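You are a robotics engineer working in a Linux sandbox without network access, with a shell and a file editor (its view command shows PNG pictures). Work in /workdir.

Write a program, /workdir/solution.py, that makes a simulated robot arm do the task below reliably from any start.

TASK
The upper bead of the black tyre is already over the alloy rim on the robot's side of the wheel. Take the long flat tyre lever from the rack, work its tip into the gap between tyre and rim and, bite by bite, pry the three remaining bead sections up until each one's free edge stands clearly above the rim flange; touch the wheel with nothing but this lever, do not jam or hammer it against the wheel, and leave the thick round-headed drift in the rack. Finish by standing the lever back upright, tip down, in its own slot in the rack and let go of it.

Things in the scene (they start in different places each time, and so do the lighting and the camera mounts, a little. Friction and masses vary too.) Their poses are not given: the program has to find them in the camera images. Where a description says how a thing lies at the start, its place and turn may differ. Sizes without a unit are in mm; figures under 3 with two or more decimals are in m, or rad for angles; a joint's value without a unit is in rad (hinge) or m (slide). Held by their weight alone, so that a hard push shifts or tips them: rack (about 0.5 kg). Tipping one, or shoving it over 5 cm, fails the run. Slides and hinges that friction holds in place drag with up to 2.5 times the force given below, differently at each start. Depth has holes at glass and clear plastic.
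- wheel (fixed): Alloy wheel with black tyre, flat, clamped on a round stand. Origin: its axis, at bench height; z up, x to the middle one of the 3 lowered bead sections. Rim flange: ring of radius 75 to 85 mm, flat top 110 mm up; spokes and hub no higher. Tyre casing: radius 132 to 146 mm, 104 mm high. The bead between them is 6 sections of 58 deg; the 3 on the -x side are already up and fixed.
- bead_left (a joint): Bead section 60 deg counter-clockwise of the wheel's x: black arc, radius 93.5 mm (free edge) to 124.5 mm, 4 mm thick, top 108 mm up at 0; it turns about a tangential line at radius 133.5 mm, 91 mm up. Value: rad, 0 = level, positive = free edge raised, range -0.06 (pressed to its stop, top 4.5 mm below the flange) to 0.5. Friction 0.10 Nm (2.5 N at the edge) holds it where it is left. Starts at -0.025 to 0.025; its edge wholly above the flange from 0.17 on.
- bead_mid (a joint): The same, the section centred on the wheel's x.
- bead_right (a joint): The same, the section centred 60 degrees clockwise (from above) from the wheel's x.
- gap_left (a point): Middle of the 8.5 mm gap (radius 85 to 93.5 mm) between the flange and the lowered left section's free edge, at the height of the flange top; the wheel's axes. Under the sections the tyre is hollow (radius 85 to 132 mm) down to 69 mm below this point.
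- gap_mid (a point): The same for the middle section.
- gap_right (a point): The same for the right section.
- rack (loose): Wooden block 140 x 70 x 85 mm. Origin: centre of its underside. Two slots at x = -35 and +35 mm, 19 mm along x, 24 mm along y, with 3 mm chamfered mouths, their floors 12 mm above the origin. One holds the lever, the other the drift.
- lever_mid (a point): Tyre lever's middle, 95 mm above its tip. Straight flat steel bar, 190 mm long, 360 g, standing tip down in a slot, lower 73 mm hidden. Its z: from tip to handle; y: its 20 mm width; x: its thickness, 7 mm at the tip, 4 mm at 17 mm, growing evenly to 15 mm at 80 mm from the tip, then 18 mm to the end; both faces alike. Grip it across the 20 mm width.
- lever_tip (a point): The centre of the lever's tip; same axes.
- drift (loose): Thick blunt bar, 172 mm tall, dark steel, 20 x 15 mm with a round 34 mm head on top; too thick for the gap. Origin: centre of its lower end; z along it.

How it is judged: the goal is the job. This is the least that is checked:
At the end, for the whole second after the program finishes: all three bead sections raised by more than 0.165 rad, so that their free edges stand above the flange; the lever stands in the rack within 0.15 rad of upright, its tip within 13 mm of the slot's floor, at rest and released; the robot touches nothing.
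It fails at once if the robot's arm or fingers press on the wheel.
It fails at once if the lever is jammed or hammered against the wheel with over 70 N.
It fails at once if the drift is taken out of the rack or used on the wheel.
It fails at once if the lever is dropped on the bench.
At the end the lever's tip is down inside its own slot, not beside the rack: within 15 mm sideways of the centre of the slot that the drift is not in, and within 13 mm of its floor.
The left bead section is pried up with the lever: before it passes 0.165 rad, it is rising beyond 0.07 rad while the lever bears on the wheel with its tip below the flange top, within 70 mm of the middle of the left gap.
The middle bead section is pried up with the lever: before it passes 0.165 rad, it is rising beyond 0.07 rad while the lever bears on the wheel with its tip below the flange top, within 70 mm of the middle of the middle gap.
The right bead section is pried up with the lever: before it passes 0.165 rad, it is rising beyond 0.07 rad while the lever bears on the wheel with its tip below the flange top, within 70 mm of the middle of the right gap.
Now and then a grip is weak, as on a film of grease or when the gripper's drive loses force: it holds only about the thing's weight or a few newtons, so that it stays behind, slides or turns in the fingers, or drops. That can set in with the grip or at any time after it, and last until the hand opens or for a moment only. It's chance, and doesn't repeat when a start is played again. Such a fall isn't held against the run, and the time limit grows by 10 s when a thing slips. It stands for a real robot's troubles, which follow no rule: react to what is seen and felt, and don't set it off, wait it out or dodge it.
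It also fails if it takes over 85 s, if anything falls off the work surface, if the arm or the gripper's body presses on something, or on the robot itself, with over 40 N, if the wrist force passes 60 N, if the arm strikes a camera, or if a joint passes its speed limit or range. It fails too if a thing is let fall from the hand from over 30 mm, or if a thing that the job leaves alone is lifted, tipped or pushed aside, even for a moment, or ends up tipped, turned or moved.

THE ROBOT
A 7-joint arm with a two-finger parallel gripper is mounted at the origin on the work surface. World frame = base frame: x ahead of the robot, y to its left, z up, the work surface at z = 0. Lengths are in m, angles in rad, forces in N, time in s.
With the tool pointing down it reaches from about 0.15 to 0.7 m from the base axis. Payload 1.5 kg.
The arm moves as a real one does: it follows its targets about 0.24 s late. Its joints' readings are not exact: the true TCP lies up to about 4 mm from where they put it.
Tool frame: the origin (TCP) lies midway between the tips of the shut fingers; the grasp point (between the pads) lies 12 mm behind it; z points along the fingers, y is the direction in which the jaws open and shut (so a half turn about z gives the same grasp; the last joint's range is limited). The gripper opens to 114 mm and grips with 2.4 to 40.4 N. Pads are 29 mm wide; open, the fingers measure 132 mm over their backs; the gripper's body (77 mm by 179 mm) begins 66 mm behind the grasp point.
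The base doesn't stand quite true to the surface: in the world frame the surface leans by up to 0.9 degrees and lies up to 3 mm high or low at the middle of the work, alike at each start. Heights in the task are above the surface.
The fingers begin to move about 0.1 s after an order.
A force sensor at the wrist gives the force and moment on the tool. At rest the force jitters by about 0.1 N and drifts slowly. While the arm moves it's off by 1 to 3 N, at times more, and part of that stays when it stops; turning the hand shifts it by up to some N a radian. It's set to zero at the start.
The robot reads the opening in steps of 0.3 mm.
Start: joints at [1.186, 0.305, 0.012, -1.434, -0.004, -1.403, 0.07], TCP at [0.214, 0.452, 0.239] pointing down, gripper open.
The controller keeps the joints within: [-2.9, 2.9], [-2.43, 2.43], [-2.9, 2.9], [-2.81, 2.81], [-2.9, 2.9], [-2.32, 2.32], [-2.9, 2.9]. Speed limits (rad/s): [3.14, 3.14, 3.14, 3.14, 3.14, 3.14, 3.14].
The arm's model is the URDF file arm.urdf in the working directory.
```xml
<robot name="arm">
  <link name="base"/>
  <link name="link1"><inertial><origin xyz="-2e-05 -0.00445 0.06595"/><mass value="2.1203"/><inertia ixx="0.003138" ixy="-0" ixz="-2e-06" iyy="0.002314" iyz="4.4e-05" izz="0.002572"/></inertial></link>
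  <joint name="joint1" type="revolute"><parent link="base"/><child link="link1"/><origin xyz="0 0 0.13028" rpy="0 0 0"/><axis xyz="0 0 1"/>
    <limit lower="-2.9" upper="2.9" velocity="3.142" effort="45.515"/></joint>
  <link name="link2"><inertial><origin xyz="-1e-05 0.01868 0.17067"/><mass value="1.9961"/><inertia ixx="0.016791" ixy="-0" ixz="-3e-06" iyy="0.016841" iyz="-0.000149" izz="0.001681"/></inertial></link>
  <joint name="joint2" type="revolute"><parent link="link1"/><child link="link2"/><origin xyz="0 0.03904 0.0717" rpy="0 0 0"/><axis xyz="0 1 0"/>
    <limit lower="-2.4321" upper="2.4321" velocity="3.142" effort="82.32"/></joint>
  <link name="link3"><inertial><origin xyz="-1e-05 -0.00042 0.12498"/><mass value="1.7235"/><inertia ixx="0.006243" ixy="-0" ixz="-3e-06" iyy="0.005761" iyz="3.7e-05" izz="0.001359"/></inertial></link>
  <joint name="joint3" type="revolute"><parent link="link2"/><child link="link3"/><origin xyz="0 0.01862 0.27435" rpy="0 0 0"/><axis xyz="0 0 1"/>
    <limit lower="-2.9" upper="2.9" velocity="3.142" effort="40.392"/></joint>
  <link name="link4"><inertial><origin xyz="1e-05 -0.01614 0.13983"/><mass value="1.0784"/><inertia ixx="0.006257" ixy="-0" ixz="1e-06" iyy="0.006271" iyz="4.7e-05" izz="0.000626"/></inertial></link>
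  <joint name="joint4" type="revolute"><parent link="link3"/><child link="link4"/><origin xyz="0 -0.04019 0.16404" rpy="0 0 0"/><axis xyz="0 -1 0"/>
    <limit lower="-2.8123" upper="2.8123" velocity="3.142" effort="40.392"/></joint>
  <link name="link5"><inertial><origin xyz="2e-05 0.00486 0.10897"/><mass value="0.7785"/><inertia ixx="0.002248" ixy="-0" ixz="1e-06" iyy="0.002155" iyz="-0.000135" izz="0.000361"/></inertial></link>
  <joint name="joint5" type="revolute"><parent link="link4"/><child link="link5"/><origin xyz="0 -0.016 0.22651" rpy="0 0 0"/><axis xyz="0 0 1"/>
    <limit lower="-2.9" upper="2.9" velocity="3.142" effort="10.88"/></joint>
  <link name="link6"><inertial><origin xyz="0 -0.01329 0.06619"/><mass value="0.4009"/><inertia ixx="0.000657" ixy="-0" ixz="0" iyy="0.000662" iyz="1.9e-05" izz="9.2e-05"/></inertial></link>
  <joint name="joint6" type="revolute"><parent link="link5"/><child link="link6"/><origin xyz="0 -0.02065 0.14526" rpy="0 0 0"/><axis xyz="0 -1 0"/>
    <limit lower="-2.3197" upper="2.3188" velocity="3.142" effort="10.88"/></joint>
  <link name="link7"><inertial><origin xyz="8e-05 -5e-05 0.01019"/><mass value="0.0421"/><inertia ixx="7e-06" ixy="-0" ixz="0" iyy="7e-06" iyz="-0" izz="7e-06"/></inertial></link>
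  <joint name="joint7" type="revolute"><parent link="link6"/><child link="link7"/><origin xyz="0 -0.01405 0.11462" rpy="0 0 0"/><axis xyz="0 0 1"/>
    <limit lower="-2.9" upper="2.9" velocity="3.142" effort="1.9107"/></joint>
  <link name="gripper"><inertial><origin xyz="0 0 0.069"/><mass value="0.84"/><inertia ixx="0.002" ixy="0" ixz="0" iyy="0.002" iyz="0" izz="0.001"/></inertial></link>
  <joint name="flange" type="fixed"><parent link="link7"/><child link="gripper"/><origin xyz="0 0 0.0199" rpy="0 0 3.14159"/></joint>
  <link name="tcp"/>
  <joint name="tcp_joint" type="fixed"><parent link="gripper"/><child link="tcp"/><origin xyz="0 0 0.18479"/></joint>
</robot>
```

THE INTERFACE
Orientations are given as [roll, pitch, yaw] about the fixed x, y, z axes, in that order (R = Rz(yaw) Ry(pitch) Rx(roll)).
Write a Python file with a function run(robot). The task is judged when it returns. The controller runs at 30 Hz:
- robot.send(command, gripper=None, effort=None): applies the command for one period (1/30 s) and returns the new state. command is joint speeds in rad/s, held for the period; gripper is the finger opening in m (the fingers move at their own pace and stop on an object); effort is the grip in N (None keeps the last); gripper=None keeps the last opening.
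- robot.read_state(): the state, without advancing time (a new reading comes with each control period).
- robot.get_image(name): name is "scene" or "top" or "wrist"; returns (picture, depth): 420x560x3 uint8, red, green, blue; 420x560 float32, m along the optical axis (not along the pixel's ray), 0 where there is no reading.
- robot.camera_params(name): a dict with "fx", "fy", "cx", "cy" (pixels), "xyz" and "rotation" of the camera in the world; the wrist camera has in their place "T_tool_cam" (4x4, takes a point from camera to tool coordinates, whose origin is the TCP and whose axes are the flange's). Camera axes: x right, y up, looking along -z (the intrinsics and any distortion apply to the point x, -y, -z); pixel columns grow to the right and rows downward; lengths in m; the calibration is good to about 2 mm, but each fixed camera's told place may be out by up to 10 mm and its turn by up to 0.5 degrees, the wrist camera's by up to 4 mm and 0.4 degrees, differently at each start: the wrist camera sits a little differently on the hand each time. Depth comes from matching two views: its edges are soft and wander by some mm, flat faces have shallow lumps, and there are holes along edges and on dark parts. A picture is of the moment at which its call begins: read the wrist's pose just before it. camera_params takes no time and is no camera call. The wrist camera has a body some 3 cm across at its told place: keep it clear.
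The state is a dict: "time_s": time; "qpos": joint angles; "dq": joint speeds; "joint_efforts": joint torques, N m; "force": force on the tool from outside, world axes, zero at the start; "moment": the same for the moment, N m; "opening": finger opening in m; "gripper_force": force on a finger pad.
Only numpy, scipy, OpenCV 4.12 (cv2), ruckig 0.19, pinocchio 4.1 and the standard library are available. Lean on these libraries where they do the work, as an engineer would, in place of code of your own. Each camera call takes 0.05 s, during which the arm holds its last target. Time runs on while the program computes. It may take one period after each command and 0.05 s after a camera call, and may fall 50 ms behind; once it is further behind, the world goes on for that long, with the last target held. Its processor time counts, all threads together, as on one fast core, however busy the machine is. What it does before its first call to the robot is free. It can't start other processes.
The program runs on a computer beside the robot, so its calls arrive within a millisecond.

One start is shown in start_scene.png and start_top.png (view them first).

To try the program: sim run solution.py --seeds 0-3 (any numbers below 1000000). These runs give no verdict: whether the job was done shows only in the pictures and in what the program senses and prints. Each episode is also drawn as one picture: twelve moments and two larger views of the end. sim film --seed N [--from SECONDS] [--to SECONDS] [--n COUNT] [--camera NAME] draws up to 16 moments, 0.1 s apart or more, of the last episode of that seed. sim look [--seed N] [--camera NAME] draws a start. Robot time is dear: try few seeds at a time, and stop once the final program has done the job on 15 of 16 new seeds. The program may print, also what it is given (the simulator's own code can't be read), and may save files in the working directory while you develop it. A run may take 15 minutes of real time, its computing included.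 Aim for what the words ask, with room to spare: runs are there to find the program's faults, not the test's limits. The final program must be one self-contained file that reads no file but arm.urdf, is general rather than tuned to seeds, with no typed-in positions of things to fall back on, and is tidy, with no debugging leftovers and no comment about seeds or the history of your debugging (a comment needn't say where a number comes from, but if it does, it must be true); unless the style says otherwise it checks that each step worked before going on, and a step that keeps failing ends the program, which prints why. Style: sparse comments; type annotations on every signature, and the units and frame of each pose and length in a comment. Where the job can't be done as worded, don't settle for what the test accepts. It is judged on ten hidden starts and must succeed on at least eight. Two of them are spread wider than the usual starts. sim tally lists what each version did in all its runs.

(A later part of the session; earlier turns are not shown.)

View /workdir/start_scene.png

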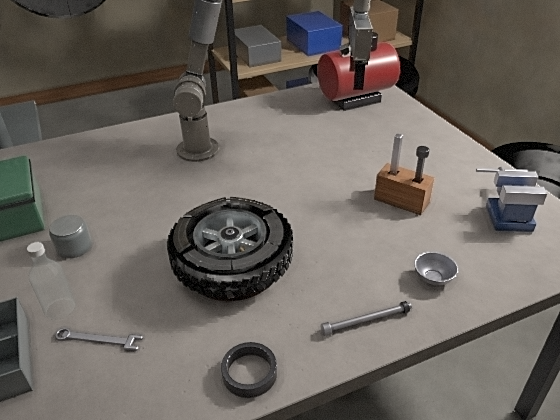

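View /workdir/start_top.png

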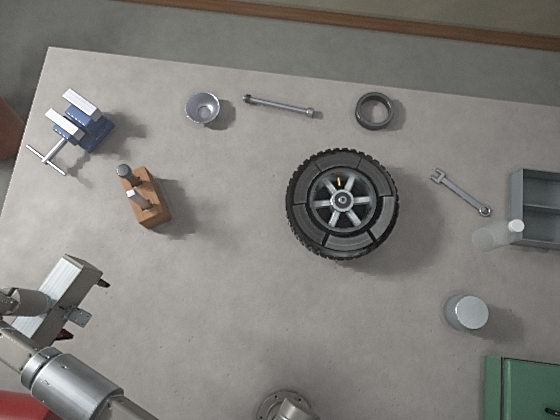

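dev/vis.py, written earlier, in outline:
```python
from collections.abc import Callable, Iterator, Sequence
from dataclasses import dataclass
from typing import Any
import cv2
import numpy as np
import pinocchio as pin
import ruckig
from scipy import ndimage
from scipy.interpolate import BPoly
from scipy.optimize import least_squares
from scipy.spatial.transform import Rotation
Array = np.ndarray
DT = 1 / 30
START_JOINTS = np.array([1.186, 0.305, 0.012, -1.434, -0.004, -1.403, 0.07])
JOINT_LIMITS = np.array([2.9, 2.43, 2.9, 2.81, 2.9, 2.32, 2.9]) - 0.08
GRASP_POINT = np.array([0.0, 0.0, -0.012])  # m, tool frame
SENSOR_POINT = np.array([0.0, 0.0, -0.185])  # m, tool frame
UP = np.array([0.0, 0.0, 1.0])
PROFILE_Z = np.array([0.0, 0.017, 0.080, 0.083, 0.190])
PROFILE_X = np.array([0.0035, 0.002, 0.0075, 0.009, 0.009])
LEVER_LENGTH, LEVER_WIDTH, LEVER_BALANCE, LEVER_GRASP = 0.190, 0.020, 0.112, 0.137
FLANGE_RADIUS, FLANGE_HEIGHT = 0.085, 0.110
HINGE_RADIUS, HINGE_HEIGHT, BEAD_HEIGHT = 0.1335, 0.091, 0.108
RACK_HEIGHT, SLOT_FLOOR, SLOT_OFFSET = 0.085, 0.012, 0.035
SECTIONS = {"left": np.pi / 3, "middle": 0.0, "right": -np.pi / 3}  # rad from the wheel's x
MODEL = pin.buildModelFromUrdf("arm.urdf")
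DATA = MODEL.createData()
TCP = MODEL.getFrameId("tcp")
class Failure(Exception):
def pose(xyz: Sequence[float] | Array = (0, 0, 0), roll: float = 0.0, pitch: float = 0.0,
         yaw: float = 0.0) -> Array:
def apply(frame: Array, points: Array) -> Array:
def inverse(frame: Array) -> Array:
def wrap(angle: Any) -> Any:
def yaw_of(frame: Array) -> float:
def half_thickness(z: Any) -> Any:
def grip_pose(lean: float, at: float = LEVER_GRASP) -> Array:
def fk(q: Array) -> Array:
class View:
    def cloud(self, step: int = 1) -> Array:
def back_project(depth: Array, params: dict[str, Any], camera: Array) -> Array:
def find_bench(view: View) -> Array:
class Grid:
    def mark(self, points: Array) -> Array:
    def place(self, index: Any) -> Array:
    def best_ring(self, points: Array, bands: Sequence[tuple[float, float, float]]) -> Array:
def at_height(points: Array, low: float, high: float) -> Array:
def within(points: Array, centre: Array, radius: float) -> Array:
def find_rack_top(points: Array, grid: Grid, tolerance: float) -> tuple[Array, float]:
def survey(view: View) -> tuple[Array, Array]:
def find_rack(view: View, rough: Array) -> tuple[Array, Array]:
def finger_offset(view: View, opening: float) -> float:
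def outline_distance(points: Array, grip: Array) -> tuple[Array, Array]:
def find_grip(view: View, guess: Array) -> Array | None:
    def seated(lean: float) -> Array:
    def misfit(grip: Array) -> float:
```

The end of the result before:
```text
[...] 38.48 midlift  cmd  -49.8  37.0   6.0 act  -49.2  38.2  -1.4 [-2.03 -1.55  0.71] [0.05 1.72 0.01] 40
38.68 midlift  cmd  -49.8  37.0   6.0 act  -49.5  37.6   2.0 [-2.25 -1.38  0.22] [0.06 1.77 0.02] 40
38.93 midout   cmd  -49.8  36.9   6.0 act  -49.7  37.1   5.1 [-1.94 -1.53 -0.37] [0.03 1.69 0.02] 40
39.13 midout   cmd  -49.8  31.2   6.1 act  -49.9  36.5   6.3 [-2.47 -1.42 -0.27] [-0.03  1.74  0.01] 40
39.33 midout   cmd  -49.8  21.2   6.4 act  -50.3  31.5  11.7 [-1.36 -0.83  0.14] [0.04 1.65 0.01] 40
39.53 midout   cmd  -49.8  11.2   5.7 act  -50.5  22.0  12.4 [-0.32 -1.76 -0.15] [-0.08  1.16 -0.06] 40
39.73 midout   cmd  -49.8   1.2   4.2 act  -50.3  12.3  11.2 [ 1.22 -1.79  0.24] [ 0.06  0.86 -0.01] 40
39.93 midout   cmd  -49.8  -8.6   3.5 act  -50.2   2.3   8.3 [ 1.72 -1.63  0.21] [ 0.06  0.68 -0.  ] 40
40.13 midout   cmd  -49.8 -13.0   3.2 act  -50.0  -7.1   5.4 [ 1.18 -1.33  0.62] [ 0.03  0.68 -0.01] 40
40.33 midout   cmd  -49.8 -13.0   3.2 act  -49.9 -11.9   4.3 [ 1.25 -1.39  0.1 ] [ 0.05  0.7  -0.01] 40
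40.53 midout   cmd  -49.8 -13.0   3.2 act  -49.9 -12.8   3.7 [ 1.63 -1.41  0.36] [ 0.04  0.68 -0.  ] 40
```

```bash
cd /workdir; cat > dev/s5.py <<'E'
import sys; sys.path.insert(0,'dev')
from vis import *
import pickle,glob
np.set_printoptions(precision=3,suppress=True,linewidth=200)
from scipy.signal import lfilter
log,sites=pickle.load(open('dev/p2_0.580.pkl','rb'))
t=np.array([s['time_s'] for _,_,s in log]);Q=np.array([q for _,q,_ in log]);P=np.array([s['qpos'] for _,_,s in log]);tau=np.array([s['joint_efforts'] for _,_,s in log])
tt=np.arange(0,t[-1],1/600);i=np.minimum(np.searchsorted(t-DT,tt,side='right')-1,len(t)-1);Qf=Q[np.maximum(i,0)]
def ref(x,j):
    y=np.interp(tt-x[0],tt,Qf[:,j])-Qf[0,j]
    for T in x[1:]:
        a=np.exp(-1/600/max(T,1e-4));y=lfilter([1-a],[1,-a],y)
    return np.interp(t,tt,y)+Qf[0,j]
R=[]
for j in range(7):
    r=least_squares(lambda x:ref(x,j)-P[:,j],[.1,.08,.05],diff_step=.05,loss='soft_l1',f_scale=.001);print(j,r.x,r.x.sum(),np.std(r.fun));R.append(r.x)
x=R[6] if 0 else np.median(R,0)
im=np.full((7*220,1900,3),255,np.uint8)
for j in range(7):
    rf=ref(x,j);e=P[:,j]-rf;v=np.gradient(rf,t)
    g=np.array([pin.computeGeneralizedGravity(MODEL,DATA,p)[j] for p in P])
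    y0=j*220+110;cv2.line(im,(0,y0),(1900,y0),(180,180,180))
    for k in(-100,-50,50,100):cv2.line(im,(0,y0+k),(1900,y0+k),(230,230,230))
    for y,c in((e*1e4,(0,0,255)),(np.tanh(v/.1)*60,(255,0,0)),((tau[:,j]-g-np.median(tau[:,j]-g))*(15 if j<4 else 60),(0,160,0))):
        cv2.polylines(im,[np.c_[t*45,y0-np.clip(y,-110,110)].astype(np.int32)],False,c)
cv2.imwrite('dev/a.png',im)
E
python3 dev/s5.py
```

View /workdir/dev/a.png

```text
0 [0.13  0.097 0.022] 0.24872336745306528 0.0012022309301708267
1 [0.131 0.123 0.002] 0.25609758131718346 0.0026415645559851497
2 [0.046 0.2   0.2  ] 0.4462572755095609 0.001562762776126621
3 [0.127 0.125 0.   ] 0.2529852504904945 0.002186633104276273
4 [0.099 0.156 0.003] 0.25831611761939977 0.0020459673948571093
5 [0.093 0.145 0.015] 0.2534752192582666 0.0034712441800681215
6 [0.079 0.084 0.084] 0.24676751790141474 0.0018728554680049459
```

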